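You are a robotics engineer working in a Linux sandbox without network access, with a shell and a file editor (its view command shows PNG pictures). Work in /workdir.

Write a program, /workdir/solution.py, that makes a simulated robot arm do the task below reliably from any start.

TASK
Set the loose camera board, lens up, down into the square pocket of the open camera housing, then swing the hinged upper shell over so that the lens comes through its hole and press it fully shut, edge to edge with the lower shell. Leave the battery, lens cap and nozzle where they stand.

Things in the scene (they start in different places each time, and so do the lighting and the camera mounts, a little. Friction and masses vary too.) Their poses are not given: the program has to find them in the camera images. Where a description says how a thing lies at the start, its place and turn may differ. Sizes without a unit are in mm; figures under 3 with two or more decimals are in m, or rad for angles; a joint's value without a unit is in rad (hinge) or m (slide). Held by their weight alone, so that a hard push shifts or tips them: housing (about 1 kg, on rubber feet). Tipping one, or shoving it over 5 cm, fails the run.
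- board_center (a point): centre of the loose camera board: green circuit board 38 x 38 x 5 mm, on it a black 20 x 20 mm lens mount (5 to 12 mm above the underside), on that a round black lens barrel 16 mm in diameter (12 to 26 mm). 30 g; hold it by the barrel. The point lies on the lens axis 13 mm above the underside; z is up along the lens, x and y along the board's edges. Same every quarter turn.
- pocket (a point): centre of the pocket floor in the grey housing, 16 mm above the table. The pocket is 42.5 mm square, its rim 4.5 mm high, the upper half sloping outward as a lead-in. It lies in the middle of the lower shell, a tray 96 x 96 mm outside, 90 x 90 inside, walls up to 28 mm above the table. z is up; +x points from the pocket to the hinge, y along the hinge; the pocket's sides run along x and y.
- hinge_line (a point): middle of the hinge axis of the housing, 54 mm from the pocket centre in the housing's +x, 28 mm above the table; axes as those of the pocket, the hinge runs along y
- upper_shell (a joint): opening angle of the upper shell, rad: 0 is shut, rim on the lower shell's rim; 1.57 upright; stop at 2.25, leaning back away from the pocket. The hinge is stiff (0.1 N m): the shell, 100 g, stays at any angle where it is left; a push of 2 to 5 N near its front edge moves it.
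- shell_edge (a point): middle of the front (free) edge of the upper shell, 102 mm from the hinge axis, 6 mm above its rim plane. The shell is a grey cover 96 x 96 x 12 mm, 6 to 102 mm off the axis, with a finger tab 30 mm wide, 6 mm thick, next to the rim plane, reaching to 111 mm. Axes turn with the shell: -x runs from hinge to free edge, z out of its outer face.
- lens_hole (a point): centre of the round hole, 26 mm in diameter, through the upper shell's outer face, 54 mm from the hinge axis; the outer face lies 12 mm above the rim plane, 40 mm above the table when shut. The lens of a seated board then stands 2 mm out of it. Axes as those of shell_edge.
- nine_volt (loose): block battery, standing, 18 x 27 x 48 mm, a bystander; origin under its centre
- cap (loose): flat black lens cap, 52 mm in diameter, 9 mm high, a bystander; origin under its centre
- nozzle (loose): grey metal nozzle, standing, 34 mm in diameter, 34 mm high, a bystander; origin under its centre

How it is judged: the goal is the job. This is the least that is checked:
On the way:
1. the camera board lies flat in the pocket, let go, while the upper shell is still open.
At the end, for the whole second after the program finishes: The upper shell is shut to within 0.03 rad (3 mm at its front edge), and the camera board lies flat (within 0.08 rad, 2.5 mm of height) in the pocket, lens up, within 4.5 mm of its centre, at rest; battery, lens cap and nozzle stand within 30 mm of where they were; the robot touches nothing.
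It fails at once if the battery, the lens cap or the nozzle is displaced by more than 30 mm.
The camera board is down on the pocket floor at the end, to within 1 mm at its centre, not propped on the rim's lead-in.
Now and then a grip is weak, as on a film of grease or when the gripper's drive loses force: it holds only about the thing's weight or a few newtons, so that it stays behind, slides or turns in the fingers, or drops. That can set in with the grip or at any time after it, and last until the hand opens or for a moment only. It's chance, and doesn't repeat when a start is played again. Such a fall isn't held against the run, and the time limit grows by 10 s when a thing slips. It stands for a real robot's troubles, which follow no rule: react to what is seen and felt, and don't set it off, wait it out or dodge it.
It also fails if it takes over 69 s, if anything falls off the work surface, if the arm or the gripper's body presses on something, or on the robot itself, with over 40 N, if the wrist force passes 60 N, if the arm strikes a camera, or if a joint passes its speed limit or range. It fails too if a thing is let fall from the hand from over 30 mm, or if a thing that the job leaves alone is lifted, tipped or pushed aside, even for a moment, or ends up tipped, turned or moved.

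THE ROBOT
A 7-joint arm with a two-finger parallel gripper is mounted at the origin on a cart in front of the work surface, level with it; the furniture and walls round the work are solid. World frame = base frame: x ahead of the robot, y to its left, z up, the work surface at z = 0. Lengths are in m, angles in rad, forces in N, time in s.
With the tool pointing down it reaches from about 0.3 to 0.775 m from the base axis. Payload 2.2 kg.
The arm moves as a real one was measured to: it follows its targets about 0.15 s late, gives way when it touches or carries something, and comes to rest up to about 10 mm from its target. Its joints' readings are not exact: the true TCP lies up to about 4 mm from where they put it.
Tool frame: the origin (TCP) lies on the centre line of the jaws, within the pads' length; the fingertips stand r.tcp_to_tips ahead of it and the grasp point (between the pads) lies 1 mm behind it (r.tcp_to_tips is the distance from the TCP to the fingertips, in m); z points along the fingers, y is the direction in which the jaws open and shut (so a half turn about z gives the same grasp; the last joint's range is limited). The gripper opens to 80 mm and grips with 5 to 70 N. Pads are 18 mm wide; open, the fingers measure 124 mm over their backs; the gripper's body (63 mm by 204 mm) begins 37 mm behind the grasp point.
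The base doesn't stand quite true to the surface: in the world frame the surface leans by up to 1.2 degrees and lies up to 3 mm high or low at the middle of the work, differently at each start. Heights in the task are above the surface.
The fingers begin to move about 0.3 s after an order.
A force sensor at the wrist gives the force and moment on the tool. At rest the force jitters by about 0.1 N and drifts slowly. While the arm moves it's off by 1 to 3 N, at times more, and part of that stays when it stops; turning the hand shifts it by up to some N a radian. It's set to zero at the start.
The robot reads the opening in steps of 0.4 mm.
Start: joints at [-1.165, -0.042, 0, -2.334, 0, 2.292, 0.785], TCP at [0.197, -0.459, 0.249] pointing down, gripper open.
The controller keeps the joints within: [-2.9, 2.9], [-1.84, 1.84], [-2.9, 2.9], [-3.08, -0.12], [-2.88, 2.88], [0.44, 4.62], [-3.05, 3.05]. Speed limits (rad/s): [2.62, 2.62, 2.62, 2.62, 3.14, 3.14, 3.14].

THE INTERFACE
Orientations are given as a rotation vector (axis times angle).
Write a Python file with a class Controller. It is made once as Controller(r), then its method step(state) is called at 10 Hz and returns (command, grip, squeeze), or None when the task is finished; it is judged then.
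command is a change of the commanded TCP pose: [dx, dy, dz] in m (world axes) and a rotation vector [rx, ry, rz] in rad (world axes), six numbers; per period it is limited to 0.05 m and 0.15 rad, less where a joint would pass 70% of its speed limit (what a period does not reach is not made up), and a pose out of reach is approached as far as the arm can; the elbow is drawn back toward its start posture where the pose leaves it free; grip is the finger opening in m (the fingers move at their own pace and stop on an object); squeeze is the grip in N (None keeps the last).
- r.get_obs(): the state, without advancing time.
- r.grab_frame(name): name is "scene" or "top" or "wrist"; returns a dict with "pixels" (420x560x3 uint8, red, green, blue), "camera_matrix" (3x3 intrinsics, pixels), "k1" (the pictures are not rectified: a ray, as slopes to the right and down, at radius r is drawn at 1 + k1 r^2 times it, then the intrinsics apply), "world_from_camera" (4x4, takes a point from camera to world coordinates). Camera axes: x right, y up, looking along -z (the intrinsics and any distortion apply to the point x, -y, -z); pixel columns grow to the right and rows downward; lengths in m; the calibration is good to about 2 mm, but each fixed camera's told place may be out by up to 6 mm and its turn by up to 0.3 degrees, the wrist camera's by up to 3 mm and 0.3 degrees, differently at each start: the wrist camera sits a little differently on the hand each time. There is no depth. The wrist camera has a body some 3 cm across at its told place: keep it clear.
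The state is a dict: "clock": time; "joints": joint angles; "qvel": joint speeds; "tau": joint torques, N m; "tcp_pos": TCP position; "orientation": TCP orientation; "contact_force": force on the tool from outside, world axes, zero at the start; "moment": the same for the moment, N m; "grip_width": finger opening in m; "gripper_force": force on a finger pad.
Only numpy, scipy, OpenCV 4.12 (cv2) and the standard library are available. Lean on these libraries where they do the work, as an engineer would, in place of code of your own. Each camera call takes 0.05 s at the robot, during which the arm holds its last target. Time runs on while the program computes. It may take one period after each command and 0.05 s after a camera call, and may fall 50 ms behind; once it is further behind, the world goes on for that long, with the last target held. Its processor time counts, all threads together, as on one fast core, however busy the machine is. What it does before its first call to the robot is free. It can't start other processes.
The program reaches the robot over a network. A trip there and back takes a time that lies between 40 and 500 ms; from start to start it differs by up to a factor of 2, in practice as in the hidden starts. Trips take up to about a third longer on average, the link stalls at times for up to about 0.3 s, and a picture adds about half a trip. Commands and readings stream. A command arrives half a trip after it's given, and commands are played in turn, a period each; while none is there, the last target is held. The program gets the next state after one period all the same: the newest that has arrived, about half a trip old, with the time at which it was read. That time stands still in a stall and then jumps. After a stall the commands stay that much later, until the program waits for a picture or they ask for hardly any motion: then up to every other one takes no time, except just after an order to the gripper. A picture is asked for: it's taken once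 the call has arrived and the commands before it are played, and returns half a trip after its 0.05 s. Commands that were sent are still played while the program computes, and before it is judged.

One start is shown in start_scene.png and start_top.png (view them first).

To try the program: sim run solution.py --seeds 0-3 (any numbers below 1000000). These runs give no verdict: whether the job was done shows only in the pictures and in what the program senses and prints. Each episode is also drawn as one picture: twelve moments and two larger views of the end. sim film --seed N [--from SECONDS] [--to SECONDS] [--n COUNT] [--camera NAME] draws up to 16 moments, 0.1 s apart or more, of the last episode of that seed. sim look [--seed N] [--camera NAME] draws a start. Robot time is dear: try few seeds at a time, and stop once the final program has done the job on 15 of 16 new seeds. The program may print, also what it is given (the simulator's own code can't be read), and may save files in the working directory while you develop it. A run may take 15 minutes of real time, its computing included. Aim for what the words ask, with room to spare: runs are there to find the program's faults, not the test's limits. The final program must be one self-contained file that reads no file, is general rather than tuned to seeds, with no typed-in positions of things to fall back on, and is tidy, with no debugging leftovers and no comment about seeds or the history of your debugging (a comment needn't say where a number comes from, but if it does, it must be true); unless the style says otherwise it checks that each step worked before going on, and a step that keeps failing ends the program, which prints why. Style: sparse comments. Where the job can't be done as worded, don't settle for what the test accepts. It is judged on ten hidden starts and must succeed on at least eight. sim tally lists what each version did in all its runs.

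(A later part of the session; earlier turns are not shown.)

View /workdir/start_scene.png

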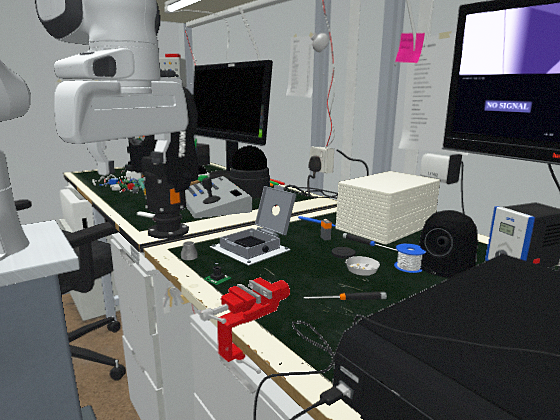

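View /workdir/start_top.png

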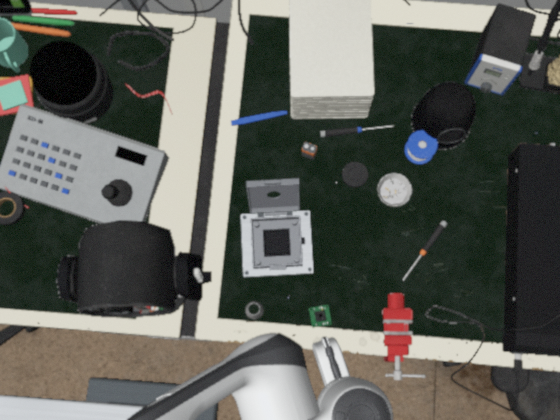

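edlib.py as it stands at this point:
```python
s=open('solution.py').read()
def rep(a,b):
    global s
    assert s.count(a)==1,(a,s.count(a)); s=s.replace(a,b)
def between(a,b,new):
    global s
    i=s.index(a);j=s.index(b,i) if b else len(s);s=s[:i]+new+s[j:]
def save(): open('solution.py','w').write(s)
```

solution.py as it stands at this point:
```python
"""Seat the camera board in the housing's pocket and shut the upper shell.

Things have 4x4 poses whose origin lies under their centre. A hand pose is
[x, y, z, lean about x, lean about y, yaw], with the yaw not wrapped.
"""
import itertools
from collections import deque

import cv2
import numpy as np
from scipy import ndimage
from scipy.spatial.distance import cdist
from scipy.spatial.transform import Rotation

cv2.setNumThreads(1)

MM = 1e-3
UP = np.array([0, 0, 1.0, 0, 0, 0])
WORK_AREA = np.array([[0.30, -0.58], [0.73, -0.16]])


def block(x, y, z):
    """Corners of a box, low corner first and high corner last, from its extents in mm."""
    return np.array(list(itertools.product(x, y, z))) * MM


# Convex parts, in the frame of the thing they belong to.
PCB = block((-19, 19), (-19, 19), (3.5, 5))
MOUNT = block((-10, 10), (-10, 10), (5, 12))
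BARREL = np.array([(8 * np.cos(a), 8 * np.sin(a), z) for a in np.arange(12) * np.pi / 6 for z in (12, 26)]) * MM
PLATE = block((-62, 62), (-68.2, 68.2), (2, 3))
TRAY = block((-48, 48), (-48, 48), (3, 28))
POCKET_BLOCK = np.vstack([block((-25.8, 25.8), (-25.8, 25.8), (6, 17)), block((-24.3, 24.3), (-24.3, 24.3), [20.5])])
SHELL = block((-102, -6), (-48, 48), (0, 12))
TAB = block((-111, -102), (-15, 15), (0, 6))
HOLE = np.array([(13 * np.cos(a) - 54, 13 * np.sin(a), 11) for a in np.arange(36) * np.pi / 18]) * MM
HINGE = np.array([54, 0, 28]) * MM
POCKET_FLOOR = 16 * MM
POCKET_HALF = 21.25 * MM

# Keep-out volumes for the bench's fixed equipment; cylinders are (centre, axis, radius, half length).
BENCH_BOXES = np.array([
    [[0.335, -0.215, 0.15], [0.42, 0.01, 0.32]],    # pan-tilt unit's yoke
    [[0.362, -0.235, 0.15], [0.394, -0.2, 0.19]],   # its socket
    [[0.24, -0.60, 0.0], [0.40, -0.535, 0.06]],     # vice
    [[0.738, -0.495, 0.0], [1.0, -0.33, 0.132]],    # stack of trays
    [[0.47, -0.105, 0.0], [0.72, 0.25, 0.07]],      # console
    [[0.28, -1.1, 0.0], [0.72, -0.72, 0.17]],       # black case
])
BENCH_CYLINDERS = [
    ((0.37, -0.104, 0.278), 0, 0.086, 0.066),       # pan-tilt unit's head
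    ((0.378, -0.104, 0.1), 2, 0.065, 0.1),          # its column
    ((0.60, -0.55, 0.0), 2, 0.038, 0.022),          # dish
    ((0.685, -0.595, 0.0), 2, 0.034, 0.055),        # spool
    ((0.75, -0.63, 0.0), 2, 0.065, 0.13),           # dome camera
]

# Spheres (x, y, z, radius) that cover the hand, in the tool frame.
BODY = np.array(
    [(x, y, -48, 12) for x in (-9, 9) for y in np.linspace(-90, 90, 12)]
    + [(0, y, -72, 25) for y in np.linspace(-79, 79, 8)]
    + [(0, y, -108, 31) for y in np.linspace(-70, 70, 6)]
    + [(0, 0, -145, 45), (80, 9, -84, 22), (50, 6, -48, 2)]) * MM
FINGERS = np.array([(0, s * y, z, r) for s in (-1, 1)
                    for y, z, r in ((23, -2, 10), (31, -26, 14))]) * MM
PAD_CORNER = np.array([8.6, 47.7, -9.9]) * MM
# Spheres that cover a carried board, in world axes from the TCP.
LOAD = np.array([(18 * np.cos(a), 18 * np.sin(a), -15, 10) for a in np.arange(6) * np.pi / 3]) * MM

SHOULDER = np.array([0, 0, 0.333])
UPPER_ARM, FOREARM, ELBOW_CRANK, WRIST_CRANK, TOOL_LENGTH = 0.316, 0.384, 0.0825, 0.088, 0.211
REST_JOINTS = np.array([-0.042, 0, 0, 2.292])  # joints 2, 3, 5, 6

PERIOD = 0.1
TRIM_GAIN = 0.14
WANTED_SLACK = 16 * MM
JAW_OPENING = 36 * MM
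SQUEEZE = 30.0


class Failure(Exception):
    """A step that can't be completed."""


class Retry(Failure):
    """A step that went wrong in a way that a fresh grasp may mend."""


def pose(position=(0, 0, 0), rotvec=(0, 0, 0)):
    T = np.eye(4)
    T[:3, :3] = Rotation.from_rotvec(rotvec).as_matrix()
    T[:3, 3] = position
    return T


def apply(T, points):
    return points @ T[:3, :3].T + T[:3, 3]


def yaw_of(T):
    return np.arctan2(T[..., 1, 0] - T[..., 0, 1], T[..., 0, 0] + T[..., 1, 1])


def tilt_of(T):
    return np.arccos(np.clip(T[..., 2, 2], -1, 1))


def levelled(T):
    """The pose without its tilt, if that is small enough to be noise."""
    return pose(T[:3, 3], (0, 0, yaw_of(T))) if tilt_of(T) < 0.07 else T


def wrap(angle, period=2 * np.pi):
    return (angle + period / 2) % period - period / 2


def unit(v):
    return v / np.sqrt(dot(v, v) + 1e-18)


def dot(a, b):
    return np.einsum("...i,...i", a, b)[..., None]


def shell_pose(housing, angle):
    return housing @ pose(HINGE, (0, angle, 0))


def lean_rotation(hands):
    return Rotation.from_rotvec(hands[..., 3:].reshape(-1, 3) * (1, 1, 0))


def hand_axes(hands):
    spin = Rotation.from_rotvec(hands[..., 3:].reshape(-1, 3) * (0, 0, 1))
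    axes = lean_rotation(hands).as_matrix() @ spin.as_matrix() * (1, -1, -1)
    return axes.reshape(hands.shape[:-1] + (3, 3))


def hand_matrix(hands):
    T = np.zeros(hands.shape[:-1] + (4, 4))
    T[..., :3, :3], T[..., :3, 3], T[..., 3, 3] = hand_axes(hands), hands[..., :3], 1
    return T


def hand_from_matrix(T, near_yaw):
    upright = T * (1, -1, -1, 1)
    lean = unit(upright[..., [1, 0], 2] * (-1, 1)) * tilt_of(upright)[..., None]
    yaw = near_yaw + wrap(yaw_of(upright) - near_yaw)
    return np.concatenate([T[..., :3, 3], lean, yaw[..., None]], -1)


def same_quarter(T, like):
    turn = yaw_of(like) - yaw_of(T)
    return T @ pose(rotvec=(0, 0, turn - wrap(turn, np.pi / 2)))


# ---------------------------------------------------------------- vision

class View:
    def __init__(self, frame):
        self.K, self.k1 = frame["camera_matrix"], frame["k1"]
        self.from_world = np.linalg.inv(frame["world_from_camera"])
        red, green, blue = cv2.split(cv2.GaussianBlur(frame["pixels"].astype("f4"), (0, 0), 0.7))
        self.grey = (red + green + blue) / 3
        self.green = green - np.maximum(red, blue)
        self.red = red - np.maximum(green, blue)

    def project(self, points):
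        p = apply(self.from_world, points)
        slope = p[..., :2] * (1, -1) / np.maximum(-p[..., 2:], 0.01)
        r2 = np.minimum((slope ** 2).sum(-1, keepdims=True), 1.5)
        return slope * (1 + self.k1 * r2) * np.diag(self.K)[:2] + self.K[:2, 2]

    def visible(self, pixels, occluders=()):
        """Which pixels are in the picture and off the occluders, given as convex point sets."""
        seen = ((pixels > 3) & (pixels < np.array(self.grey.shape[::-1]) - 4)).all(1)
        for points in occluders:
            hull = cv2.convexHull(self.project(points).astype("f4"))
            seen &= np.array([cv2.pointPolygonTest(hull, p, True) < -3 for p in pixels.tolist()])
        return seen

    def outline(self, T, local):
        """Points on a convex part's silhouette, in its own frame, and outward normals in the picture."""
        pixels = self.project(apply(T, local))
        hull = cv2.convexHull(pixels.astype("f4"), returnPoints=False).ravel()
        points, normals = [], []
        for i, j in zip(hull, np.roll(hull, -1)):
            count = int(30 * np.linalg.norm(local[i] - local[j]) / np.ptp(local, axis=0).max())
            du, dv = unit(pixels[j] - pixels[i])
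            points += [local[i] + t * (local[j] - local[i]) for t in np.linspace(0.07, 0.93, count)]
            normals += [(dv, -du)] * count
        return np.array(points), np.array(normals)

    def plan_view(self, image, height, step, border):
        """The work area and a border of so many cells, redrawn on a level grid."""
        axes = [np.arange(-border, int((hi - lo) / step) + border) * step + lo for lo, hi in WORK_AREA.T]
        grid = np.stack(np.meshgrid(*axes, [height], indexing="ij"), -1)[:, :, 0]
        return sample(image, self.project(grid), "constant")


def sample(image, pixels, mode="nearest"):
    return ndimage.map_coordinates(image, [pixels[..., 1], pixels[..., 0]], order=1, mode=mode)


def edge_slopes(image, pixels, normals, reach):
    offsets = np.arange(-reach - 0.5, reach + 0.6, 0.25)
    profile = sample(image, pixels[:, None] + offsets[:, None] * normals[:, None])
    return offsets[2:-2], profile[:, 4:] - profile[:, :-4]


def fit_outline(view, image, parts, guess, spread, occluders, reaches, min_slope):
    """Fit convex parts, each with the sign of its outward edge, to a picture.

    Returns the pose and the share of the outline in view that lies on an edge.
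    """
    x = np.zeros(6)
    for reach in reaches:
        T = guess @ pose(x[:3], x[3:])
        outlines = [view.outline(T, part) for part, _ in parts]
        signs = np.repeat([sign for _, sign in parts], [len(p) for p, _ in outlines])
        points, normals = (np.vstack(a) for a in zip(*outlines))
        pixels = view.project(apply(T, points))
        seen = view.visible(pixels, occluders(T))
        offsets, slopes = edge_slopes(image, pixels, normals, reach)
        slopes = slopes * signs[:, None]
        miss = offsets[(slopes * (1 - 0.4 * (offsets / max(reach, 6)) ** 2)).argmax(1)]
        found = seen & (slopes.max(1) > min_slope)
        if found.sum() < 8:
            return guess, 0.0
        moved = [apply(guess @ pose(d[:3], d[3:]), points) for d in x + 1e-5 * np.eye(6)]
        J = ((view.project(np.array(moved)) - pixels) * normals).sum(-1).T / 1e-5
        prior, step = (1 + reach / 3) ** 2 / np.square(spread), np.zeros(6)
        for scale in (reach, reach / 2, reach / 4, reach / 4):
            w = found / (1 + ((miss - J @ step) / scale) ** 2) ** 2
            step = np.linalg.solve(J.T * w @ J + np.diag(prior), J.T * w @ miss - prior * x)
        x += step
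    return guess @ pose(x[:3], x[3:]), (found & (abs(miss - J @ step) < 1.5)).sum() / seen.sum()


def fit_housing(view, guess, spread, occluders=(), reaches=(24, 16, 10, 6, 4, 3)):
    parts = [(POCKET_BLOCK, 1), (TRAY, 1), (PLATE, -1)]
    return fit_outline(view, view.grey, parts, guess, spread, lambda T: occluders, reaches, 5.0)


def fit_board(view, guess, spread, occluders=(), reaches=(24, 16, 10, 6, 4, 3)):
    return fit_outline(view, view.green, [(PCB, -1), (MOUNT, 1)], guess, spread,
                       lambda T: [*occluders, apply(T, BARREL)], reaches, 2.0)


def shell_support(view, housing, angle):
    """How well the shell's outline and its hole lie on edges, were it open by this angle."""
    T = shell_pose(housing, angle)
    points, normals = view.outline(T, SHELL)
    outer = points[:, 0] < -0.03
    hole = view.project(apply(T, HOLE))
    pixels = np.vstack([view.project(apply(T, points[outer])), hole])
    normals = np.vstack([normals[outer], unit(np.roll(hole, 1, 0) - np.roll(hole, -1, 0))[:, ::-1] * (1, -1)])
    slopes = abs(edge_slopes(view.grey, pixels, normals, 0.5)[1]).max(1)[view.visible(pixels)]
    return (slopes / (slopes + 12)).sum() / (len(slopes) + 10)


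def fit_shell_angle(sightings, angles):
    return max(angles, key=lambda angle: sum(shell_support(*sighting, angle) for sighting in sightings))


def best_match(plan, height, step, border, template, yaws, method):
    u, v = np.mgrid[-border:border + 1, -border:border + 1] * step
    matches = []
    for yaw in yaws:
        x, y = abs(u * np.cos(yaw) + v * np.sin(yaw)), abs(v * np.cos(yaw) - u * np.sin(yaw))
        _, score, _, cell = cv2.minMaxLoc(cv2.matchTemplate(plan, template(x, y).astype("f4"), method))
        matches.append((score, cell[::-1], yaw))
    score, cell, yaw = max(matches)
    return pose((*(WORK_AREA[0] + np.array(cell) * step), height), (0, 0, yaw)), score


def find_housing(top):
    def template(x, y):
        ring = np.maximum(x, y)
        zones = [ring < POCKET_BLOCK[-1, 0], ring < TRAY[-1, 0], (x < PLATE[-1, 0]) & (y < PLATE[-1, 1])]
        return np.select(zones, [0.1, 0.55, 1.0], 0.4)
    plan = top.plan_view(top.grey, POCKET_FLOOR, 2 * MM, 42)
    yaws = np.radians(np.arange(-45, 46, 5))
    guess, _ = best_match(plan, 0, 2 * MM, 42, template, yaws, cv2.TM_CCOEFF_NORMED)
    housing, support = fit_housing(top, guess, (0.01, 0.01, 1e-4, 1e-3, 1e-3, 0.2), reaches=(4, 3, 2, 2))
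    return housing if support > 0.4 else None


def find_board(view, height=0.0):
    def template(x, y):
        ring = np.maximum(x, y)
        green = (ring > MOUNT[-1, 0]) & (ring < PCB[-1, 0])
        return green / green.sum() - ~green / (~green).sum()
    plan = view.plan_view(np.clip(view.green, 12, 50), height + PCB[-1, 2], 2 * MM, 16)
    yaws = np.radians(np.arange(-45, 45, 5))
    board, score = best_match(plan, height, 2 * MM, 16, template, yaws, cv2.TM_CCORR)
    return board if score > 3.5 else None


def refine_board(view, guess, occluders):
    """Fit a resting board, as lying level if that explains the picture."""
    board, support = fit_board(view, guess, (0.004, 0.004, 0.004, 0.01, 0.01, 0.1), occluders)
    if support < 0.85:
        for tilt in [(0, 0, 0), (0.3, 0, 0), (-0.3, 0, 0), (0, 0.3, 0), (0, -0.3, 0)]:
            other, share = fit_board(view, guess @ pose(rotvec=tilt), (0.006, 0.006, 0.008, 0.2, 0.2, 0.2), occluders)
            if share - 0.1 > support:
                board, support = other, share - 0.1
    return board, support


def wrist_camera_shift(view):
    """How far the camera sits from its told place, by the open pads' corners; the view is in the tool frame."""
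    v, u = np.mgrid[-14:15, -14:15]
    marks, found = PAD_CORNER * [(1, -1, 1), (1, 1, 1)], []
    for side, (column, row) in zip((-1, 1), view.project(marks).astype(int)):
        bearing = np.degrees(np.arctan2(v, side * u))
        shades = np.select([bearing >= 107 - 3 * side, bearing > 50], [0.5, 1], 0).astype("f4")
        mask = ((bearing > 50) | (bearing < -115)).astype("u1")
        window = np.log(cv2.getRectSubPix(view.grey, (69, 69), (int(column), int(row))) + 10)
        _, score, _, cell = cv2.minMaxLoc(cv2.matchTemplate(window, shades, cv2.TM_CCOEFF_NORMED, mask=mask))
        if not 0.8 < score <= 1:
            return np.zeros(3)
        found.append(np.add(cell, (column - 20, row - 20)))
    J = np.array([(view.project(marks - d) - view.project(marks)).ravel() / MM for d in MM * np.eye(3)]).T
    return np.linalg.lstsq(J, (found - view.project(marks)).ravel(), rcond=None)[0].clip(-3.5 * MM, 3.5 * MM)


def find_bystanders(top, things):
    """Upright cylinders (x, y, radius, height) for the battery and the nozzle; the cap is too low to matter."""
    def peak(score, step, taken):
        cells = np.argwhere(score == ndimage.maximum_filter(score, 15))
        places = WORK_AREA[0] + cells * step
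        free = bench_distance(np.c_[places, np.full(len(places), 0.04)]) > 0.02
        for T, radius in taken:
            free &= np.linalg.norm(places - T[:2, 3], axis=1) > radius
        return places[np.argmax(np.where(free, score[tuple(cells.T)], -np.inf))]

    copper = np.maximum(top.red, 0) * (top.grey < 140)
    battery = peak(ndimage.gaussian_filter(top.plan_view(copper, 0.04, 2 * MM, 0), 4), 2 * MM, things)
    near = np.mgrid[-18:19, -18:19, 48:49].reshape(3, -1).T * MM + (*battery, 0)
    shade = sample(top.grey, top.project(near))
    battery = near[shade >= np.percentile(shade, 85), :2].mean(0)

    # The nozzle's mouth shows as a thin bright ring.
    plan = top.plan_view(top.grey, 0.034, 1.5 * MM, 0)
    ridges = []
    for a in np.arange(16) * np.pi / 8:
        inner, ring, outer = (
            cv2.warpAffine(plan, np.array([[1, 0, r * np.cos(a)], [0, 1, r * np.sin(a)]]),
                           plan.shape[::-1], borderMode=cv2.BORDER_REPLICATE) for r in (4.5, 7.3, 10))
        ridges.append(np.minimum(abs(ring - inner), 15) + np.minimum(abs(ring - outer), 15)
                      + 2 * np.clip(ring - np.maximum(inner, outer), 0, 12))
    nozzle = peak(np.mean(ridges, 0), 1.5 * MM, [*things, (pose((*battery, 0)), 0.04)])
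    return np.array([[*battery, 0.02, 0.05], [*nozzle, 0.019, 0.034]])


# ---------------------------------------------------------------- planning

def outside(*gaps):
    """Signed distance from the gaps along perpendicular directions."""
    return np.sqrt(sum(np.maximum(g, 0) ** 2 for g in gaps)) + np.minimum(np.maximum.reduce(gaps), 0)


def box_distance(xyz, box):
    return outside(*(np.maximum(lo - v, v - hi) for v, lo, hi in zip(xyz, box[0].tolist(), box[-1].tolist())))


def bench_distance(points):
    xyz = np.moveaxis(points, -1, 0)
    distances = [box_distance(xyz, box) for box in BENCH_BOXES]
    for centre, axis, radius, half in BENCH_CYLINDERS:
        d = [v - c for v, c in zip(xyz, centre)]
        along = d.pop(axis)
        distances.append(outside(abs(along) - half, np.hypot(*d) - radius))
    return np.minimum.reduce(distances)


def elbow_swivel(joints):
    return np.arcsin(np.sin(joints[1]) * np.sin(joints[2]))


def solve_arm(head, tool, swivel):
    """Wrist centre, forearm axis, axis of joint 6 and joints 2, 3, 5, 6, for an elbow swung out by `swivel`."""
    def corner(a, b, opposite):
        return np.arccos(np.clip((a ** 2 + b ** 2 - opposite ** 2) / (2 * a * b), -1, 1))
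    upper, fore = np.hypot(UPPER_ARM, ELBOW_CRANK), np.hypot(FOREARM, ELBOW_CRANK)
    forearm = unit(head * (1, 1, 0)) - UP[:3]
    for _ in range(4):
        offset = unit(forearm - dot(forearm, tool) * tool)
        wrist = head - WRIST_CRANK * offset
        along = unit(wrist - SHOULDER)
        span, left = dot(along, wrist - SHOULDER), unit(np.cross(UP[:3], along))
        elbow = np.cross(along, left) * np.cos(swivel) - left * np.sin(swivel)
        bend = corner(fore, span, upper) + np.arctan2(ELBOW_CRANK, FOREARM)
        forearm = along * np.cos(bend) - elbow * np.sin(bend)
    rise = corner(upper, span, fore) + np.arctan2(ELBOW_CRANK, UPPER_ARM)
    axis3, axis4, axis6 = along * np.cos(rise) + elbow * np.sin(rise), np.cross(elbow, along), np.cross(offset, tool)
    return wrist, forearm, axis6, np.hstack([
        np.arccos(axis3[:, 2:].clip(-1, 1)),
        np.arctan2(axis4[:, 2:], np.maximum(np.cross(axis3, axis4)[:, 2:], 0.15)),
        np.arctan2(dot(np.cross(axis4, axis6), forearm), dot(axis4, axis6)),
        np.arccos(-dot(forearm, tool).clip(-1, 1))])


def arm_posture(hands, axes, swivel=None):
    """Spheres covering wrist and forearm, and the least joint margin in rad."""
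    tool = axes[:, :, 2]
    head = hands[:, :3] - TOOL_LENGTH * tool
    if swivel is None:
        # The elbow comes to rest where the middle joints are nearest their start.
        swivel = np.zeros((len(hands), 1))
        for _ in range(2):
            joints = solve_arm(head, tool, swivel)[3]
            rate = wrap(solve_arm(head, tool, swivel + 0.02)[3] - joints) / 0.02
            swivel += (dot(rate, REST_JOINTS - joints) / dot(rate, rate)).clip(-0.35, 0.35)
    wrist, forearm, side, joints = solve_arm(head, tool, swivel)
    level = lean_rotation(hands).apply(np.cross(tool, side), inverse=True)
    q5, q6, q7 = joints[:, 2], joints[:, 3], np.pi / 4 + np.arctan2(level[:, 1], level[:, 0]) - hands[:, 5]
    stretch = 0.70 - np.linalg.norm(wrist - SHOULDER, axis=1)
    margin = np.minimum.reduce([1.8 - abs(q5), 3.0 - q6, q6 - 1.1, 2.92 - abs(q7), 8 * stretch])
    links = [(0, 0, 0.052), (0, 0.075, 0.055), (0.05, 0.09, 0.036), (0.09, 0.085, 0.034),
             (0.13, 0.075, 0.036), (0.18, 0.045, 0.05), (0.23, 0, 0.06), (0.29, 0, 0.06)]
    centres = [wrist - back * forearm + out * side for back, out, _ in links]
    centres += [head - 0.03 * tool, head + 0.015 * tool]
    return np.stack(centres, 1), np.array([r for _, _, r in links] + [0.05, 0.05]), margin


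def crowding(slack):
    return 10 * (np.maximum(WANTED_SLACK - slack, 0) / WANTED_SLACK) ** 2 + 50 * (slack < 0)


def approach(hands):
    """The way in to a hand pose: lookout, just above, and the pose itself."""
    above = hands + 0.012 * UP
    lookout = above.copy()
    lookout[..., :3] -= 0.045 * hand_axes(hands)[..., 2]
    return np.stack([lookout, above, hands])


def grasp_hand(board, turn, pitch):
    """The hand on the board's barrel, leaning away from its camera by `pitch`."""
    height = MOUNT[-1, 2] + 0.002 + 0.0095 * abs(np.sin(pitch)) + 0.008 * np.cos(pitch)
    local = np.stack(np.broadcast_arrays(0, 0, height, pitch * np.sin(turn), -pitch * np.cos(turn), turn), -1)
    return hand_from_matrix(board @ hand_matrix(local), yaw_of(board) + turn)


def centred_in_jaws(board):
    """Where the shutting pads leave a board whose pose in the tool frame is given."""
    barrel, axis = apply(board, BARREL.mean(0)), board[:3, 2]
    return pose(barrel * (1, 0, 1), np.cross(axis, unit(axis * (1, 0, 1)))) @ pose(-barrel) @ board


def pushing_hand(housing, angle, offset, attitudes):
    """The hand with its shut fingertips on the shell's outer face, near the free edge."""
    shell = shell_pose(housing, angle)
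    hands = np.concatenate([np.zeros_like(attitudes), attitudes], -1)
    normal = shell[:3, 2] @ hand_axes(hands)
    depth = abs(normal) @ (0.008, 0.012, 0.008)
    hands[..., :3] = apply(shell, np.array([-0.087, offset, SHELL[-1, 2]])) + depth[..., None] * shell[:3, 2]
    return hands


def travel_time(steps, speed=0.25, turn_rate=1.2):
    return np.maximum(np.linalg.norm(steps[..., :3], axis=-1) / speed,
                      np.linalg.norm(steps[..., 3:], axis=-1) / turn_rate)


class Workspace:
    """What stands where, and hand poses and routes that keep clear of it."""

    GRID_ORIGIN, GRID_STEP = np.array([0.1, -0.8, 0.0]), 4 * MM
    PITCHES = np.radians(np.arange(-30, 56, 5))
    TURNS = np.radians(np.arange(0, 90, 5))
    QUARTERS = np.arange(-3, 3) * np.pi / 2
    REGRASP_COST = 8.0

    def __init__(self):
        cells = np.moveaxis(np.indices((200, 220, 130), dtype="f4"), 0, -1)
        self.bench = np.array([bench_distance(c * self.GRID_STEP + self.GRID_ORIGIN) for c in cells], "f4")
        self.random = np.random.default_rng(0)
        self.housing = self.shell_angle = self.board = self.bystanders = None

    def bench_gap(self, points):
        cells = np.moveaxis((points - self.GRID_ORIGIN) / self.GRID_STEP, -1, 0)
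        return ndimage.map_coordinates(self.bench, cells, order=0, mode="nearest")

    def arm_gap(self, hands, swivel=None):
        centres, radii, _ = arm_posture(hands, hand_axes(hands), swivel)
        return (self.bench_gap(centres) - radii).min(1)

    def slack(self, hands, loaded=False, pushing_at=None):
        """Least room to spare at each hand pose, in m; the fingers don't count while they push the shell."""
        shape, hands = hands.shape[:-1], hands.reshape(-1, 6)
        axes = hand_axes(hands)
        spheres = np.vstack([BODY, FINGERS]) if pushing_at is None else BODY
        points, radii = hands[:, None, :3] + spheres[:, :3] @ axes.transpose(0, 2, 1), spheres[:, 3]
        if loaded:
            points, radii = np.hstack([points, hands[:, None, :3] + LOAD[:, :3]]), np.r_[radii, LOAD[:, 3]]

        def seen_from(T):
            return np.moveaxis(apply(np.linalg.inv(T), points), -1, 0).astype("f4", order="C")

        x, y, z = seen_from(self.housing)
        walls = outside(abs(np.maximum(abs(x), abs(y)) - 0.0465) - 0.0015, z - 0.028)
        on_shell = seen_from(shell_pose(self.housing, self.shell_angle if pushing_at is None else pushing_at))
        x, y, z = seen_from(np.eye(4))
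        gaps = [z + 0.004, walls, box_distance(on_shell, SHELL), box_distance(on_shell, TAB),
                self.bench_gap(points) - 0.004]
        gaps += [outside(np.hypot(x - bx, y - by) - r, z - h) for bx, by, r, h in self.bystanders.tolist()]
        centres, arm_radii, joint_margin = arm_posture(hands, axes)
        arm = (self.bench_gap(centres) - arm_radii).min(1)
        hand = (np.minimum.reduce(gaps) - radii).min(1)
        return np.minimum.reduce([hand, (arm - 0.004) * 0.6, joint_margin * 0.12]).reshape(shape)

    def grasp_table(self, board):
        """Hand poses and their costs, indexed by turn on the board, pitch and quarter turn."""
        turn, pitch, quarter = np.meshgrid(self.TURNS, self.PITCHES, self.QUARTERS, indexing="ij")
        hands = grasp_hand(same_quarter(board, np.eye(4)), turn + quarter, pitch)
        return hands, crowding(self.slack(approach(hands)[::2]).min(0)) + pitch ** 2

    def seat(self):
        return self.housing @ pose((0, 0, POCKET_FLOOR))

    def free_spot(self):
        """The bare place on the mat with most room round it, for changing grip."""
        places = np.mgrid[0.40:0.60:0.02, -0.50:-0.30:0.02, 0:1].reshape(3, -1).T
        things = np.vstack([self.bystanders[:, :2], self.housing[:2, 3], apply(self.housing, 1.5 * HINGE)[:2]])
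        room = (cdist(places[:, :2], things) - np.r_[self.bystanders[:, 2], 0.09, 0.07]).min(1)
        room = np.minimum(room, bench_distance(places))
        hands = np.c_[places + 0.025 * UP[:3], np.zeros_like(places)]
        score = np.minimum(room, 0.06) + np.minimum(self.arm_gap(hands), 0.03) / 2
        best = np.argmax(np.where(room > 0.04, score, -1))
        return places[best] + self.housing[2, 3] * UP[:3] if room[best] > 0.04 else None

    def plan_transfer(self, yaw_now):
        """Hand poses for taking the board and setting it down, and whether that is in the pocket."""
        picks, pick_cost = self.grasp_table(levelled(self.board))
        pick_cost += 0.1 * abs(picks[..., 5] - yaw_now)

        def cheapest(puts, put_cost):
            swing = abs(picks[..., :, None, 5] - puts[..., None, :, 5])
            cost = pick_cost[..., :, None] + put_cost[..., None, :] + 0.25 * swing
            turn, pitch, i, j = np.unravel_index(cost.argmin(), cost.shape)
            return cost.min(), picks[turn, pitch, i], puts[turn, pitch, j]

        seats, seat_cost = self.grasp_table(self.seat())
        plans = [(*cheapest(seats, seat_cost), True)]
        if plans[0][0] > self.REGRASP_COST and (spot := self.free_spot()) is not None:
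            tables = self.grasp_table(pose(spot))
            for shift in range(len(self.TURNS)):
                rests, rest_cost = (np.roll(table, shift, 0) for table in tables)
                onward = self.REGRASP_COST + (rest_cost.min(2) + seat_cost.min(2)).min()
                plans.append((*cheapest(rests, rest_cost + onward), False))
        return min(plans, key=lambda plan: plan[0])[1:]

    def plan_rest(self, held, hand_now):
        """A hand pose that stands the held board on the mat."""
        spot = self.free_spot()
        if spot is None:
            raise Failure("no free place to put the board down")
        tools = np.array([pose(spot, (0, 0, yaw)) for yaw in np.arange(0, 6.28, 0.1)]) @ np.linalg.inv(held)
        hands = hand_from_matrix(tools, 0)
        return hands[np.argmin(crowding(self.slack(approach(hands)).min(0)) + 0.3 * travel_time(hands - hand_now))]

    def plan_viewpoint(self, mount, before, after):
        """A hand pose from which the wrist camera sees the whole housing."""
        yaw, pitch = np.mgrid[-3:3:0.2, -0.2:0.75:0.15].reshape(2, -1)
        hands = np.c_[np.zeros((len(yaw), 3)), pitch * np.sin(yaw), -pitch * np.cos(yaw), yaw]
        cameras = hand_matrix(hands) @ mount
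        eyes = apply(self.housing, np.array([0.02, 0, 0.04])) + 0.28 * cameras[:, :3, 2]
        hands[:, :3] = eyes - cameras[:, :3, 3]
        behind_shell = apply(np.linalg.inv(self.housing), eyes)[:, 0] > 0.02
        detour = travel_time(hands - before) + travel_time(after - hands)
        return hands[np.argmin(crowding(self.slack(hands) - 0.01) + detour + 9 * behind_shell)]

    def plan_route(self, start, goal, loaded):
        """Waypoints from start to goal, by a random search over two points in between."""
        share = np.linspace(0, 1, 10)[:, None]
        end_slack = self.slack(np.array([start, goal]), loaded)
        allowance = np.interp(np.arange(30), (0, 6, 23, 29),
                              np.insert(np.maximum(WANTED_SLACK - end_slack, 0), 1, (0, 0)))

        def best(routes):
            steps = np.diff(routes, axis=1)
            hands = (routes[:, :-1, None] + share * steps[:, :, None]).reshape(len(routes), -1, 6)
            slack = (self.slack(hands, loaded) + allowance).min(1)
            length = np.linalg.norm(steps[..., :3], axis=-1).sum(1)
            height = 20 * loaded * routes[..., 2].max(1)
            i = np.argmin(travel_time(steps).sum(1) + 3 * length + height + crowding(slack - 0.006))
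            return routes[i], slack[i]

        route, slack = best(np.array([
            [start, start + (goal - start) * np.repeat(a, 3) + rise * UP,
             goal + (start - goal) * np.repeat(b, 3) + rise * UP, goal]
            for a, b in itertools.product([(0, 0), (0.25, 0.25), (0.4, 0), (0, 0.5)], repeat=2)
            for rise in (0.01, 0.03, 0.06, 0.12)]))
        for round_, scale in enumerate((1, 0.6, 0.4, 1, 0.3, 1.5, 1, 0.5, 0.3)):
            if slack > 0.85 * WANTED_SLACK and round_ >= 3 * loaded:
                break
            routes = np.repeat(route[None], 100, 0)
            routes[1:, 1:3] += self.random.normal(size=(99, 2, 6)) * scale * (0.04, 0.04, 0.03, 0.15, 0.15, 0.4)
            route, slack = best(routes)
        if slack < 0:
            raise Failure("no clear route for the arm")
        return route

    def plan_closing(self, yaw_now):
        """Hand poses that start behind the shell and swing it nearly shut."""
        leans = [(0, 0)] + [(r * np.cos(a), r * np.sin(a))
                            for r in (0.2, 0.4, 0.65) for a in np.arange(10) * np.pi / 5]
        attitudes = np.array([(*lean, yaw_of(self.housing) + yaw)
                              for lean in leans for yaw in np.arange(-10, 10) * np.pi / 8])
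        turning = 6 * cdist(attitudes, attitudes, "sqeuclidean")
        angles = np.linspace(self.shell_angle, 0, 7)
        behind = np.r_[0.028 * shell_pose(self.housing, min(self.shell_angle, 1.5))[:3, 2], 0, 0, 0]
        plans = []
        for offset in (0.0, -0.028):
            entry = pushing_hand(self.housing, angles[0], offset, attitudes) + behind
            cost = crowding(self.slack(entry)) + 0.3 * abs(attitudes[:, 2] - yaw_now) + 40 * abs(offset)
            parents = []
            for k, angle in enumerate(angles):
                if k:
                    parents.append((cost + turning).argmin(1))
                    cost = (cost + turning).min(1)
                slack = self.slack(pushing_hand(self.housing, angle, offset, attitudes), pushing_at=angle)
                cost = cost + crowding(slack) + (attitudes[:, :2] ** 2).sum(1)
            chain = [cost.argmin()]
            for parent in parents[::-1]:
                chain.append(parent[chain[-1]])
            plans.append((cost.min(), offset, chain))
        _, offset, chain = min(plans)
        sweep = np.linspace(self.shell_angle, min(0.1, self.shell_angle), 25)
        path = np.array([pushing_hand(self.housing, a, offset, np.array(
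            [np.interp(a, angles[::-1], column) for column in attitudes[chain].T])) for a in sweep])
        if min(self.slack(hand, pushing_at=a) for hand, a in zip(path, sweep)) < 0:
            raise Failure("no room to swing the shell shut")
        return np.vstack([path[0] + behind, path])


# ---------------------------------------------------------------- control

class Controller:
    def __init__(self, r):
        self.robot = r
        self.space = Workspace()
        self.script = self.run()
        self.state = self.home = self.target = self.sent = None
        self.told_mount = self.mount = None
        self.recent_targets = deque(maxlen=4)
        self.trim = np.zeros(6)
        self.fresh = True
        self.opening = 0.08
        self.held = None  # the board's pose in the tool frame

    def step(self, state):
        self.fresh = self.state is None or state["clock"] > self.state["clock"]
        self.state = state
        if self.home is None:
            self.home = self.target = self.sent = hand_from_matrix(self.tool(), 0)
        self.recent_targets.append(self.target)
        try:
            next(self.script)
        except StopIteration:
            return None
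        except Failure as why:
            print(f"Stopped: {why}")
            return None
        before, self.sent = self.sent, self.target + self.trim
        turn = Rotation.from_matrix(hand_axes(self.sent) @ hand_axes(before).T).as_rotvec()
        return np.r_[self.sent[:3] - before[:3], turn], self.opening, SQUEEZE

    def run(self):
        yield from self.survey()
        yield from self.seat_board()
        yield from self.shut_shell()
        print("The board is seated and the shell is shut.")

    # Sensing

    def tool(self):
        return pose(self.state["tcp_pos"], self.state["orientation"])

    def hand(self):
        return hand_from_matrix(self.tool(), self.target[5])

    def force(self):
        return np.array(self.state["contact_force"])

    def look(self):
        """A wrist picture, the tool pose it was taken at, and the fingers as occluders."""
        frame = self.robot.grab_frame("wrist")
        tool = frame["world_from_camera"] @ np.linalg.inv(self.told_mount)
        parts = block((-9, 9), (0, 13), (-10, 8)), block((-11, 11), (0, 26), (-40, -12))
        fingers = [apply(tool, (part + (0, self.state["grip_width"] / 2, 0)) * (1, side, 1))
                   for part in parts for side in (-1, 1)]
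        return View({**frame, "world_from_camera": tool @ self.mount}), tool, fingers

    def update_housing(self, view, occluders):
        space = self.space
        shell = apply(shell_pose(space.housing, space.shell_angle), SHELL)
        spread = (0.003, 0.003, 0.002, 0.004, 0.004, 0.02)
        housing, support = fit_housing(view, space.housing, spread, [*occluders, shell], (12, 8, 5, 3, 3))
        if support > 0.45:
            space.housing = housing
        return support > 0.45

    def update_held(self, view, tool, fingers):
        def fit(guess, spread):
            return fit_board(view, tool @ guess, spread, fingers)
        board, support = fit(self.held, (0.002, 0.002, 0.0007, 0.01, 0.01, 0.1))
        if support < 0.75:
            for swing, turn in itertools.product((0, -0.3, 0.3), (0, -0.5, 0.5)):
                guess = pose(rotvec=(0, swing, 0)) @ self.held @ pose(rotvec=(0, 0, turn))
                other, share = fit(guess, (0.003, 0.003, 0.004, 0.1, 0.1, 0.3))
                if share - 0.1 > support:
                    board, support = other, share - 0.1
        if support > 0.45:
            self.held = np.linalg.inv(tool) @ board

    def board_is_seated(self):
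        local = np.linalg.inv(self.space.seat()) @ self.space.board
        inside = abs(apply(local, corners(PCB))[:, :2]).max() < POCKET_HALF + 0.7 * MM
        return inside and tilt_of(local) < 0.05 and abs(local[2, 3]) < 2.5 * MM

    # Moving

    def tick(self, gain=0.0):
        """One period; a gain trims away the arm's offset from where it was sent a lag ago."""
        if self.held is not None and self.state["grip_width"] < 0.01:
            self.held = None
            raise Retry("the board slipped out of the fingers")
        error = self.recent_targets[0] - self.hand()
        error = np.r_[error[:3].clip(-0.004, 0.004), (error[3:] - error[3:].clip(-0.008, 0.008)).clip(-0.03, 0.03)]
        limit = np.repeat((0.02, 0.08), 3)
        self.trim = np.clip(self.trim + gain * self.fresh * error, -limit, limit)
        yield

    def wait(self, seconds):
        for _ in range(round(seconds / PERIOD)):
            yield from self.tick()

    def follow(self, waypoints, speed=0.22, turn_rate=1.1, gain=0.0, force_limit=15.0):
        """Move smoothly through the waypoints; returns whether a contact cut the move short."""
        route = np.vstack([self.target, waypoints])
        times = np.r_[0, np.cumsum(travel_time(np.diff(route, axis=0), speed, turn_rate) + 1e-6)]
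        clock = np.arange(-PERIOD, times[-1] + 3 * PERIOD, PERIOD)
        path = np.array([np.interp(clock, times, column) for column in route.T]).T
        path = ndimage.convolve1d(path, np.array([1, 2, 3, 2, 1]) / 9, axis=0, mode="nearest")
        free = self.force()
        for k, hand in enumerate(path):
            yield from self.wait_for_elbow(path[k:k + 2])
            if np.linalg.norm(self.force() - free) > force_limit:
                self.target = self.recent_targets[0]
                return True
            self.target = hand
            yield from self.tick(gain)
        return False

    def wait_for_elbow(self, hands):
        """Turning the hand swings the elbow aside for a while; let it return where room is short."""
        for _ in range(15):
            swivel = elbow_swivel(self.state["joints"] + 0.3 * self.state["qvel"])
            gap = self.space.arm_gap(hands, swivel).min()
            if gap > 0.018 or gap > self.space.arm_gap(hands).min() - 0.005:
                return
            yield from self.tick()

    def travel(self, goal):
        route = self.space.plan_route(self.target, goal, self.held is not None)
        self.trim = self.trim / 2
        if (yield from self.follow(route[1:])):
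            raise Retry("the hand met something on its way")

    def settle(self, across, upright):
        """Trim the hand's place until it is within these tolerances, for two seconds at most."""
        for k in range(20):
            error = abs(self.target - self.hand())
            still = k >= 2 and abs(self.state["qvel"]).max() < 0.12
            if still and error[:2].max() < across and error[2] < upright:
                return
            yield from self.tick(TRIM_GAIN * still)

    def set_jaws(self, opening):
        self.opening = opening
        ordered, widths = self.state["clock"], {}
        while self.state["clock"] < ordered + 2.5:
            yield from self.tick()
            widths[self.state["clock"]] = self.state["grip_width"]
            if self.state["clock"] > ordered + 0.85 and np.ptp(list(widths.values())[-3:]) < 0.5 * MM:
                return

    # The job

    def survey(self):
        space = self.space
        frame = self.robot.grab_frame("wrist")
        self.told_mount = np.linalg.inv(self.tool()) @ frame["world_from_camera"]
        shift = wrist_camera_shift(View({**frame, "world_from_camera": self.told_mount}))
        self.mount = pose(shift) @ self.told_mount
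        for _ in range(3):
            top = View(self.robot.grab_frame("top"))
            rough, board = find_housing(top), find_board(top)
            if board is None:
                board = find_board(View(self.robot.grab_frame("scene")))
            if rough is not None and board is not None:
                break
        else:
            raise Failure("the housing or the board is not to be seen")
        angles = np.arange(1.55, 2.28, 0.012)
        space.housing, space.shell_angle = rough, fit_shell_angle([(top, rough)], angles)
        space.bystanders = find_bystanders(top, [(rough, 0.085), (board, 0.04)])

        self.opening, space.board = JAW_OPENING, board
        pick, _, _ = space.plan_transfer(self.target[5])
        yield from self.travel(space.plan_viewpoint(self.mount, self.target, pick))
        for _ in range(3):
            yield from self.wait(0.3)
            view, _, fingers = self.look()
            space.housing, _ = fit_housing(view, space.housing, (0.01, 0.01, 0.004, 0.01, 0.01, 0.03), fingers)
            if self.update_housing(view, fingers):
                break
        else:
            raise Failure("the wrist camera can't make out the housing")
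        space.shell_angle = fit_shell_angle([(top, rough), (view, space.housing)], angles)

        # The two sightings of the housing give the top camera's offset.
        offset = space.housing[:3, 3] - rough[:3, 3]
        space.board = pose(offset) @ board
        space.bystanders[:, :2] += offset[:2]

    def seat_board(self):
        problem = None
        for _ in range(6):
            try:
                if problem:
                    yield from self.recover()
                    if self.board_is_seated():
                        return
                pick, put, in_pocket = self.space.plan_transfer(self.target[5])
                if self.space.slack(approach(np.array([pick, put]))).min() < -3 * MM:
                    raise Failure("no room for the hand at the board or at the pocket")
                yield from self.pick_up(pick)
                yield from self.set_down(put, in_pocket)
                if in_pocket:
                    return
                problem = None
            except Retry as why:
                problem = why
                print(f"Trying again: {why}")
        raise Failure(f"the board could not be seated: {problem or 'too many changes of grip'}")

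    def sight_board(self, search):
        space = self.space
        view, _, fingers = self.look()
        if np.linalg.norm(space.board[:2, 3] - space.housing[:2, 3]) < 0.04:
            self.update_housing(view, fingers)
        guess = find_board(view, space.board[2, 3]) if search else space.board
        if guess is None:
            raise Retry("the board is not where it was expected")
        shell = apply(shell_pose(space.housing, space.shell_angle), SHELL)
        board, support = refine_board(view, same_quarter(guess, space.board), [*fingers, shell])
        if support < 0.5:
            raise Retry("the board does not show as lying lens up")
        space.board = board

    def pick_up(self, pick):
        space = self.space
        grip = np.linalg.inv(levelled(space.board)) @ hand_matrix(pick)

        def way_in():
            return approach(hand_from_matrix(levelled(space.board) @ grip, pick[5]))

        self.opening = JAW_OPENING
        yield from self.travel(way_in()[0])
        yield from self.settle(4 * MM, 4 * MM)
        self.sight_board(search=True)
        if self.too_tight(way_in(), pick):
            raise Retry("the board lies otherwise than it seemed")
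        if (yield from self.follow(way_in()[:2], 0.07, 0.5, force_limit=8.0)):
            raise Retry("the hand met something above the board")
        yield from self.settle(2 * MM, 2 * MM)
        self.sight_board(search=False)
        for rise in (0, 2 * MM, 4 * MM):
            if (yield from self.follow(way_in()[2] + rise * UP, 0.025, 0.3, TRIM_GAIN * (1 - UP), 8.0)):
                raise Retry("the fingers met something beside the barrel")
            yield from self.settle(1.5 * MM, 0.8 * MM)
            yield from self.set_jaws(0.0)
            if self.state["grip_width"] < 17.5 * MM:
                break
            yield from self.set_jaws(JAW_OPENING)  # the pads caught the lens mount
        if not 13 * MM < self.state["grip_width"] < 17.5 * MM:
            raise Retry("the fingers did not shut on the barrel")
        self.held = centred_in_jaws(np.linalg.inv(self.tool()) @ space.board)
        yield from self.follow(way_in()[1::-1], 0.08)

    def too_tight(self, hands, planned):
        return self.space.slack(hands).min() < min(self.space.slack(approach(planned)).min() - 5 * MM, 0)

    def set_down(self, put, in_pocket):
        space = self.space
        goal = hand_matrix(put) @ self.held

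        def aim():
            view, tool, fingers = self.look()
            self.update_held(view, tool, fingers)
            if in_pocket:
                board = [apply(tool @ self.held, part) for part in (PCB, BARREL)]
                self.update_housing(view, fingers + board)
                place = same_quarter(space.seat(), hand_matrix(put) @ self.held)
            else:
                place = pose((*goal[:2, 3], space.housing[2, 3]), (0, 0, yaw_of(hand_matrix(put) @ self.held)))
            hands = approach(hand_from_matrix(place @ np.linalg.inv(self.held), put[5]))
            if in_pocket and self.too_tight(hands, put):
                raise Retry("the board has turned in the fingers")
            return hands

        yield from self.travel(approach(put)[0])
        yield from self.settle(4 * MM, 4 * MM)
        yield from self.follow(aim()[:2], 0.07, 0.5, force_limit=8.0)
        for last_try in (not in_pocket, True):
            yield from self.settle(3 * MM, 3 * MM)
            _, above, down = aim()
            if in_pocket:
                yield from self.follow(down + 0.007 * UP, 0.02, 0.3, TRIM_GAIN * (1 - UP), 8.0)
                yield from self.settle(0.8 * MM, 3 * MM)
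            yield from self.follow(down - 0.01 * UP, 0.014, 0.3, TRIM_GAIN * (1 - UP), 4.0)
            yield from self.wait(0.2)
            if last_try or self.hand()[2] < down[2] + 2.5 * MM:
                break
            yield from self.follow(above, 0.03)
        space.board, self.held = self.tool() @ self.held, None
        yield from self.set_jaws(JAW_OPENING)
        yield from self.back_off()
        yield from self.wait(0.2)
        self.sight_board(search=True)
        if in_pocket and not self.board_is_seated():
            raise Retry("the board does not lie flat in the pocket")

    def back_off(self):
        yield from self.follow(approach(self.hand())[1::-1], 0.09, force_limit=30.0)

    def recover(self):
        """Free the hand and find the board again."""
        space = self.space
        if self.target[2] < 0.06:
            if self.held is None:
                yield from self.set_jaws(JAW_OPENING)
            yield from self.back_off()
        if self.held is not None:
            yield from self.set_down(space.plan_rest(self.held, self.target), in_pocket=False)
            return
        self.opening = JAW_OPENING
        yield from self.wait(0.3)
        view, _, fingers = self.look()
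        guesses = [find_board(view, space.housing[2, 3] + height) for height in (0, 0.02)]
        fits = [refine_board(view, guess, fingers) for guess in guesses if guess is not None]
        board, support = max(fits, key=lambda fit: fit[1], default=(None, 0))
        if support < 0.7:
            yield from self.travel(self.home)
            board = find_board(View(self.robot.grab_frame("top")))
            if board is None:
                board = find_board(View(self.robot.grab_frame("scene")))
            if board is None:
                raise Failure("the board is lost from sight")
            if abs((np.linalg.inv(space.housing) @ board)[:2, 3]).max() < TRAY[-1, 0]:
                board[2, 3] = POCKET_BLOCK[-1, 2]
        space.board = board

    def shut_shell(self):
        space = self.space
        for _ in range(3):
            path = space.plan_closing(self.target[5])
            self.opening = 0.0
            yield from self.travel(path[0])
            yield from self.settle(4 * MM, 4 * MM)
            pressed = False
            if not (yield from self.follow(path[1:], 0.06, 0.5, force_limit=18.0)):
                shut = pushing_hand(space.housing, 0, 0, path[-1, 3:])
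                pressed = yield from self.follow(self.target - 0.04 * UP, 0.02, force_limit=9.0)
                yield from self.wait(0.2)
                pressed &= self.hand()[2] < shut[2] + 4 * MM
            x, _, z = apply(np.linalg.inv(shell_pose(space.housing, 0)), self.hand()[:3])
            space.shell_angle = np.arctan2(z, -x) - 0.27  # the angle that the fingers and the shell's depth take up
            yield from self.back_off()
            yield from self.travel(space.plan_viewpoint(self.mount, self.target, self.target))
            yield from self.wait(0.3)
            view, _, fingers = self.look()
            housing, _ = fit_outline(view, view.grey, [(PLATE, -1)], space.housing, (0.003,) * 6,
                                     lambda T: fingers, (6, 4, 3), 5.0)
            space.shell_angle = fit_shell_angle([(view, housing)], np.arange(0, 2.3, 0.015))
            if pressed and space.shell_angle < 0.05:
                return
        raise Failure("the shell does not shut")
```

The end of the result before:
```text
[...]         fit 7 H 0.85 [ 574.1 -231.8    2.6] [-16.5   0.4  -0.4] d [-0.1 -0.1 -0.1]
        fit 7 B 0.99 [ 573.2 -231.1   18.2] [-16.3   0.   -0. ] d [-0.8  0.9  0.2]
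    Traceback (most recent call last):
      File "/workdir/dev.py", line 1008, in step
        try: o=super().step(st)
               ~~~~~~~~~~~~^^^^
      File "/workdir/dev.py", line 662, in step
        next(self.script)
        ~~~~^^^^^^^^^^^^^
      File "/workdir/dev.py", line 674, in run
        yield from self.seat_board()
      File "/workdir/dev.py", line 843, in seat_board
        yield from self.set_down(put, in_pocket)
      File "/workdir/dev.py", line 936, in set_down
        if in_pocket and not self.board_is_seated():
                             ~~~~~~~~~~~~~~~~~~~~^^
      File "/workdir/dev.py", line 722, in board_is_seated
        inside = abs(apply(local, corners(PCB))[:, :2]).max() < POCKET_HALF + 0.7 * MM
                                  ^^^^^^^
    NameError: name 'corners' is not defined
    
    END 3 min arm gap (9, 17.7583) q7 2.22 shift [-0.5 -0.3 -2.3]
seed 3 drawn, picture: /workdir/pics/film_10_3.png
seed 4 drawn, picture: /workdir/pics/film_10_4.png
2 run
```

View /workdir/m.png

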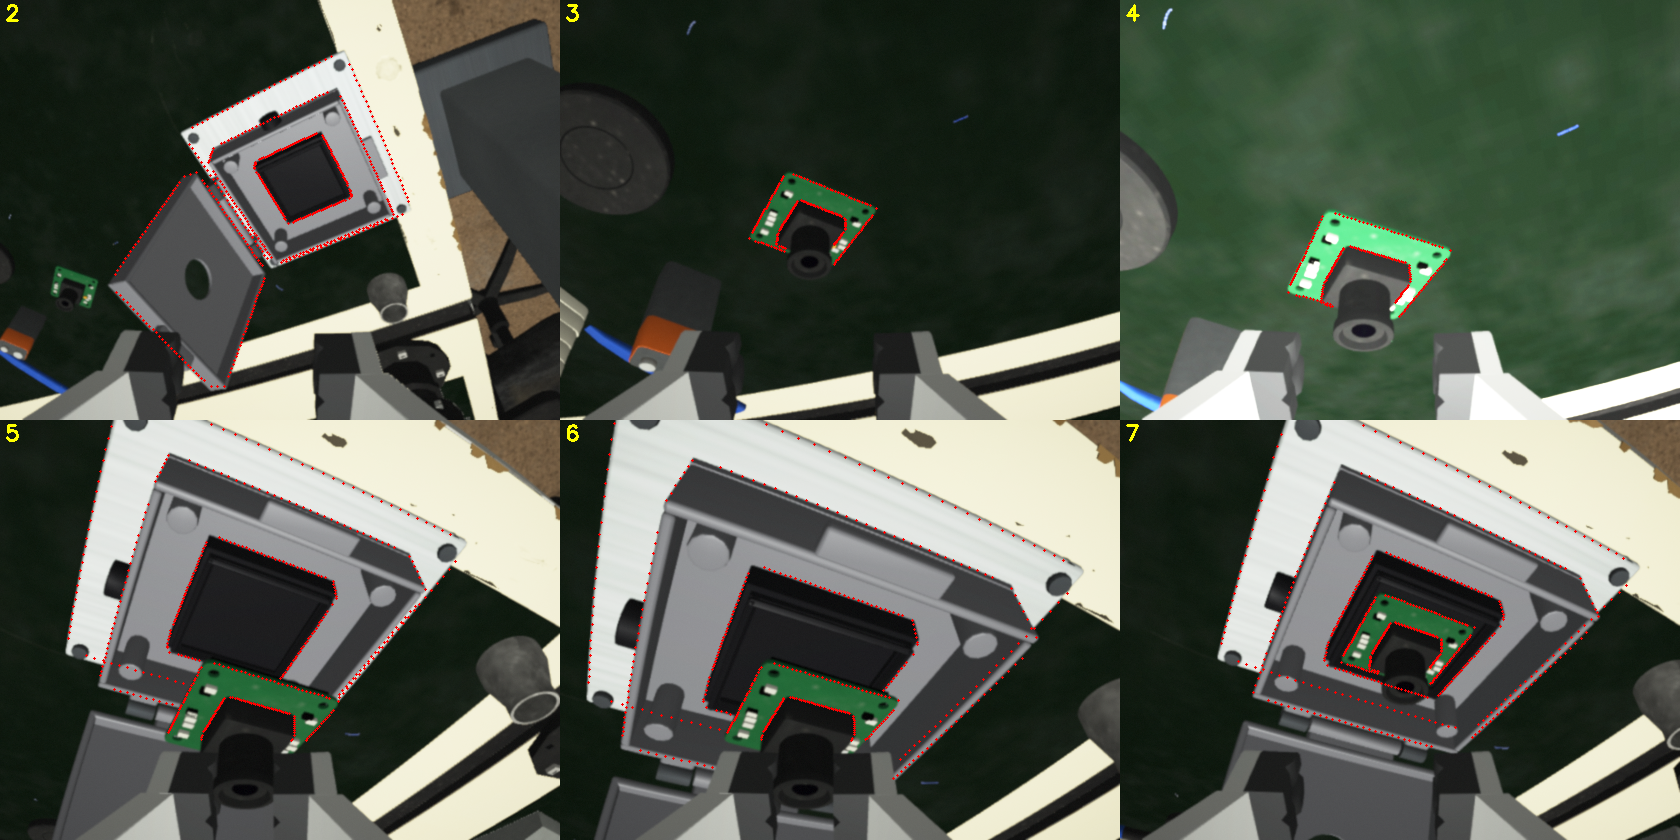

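```bash
cd /workdir; cat > ed5.py <<'E'
from edlib import *
rep("corners(PCB)","PCB")
between('    """Fit convex parts',"        offsets, slopes = edge_slopes(image",'''    """Fit convex parts, each with the sign of its outward edge and the parts that hide it, to a picture.

    Returns the pose and the share of the outline in view that lies on an edge.
    """
    x = np.zeros(6)
    for reach in reaches:
        T = guess @ pose(x[:3], x[3:])
        outlines = []
        for part, sign, covers in parts:
            points, normals = view.outline(T, part)
            seen = view.visible(view.project(apply(T, points)), [*occluders, *(apply(T, c) for c in covers)])
            outlines.append((points, normals, seen, np.full(len(seen), sign)))
        points, normals, seen, signs = map(np.concatenate, zip(*outlines))
        pixels = view.project(apply(T, points))
''')
between("    parts = [(POCKET_BLOCK","def shell_support",'''    parts = [(POCKET_BLOCK, 1, []), (TRAY, 1, []), (PLATE, -1, [TRAY])]
    return fit_outline(view, view.grey, parts, guess, spread, occluders, reaches, 5.0)


def fit_board(view, guess, spread, occluders=(), reaches=(24, 16, 10, 6, 4, 3)):
    parts = [(PCB, -1, [BARREL, MOUNT]), (MOUNT, 1, [BARREL])]
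    return fit_outline(view, view.green, parts, guess, spread, occluders, reaches, 2.0)


''')
between("            housing, _ = fit_outline(view","            space.shell_angle = fit_shell_angle([(view, h",'''            plate = [(PLATE, -1, [TRAY, SHELL + HINGE])]
            housing, _ = fit_outline(view, view.grey, plate, space.housing, (0.002,) * 6, fingers, (6, 4, 3), 5.0)
''')
rep("view.plan_view(np.clip(view.green, 12, 50), height + PCB[-1, 2], 2 * MM, 16)","view.plan_view(view.green, height + PCB[-1, 2], 2 * MM, 16).clip(max(12, np.median(view.green)), 90)")
rep("""                board, support = other, share - 0.1
    return board, support
""","""                board, support = other, share - 0.1
    tilted, share = fit_board(view, board, (0.002, 0.002, 0.002, 0.1, 0.1, 0.05), occluders, (4, 3, 2))
    return (tilted, share) if tilt_of(tilted) > 0.05 and share >= support else (board, support)
""")
between("        inside = abs(","    # Moving",'''        overlap = abs(apply(local, PCB)[:, :2]).max() - POCKET_HALF
        if overlap < -0.4 * MM:
            return tilt_of(local) < 0.1
        return overlap < 1.0 * MM and tilt_of(local) < 0.04

''')
rep("space.shell_angle < 0.05","space.shell_angle < 0.08")
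save()
E
python3 ed5.py; cat > lint.py <<'E'
import symtable,builtins,re
src=open('solution.py').read();t=symtable.symtable(src,'s','exec');G={s.get_name() for s in t.get_symbols() if s.is_assigned() or s.is_imported()}
def w(t):
    for s in t.get_symbols():
        if s.is_global() and s.get_name() not in G and not hasattr(builtins,s.get_name()): print('undefined',s.get_name())
    for c in t.get_children(): w(c)
w(t);print('unused',[g for g in G|set(re.findall(r'def (\w+)',src)) if len(re.findall(r'\b'+g+r'\b',src))<2])
E
python3 lint.py; cat solution.py dbg_tail.py > dev.py; sim run dev.py --seeds 5-5 > o.txt; cat o.txt | cut -c1-150
```

```text
unused ['Controller']
seed 5: ran (1.73 s)
  peaks (forces smoothed over 0.04 s; joint_speed as a share of its limit): {'wrist_N': 0.07, 'joint_speed': 0.0}
  printed:
    Traceback (most recent call last):
      File "/workdir/dev.py", line 1013, in step
        try: o=super().step(st)
               ~~~~~~~~~~~~^^^^
      File "/workdir/dev.py", line 665, in step
        next(self.script)
        ~~~~^^^^^^^^^^^^^
      File "/workdir/dev.py", line 676, in run
        yield from self.survey()
      File "/workdir/dev.py", line 807, in survey
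        rough, board = find_housing(top), find_board(top)
                       ~~~~~~~~~~~~^^^^^
      File "/workdir/dev.py", line 287, in find_housing
        housing, support = fit_housing(top, guess, (0.01, 0.01, 1e-4, 1e-3, 1e-3, 0.2), reaches=(4, 3, 2, 2))
                           ~~~~~~~~~~~^^^^^^^^^^^^^^^^^^^^^^^^^^^^^^^^^^^^^^^^^^^^^^^^^^^^^^^^^^^^^^^^^^^^^^^
      File "/workdir/dev.py", line 244, in fit_housing
        return fit_outline(view, view.grey, parts, guess, spread, occluders, reaches, 5.0)
      File "/workdir/dev.py", line 1006, in fit_outline
        T,q=_fo(view,image,parts,guess,spread,occ,*a);FITS.append((view.i,[p[0] for p in parts],guess,T,q,occ(T)))
                                                                                                          ~~~^^^
    TypeError: 'tuple' object is not callable
    
    END 4 min arm gap (164, 0.0) q7 0.79 shift [-2.  -1.  -1.6]
1 run
```

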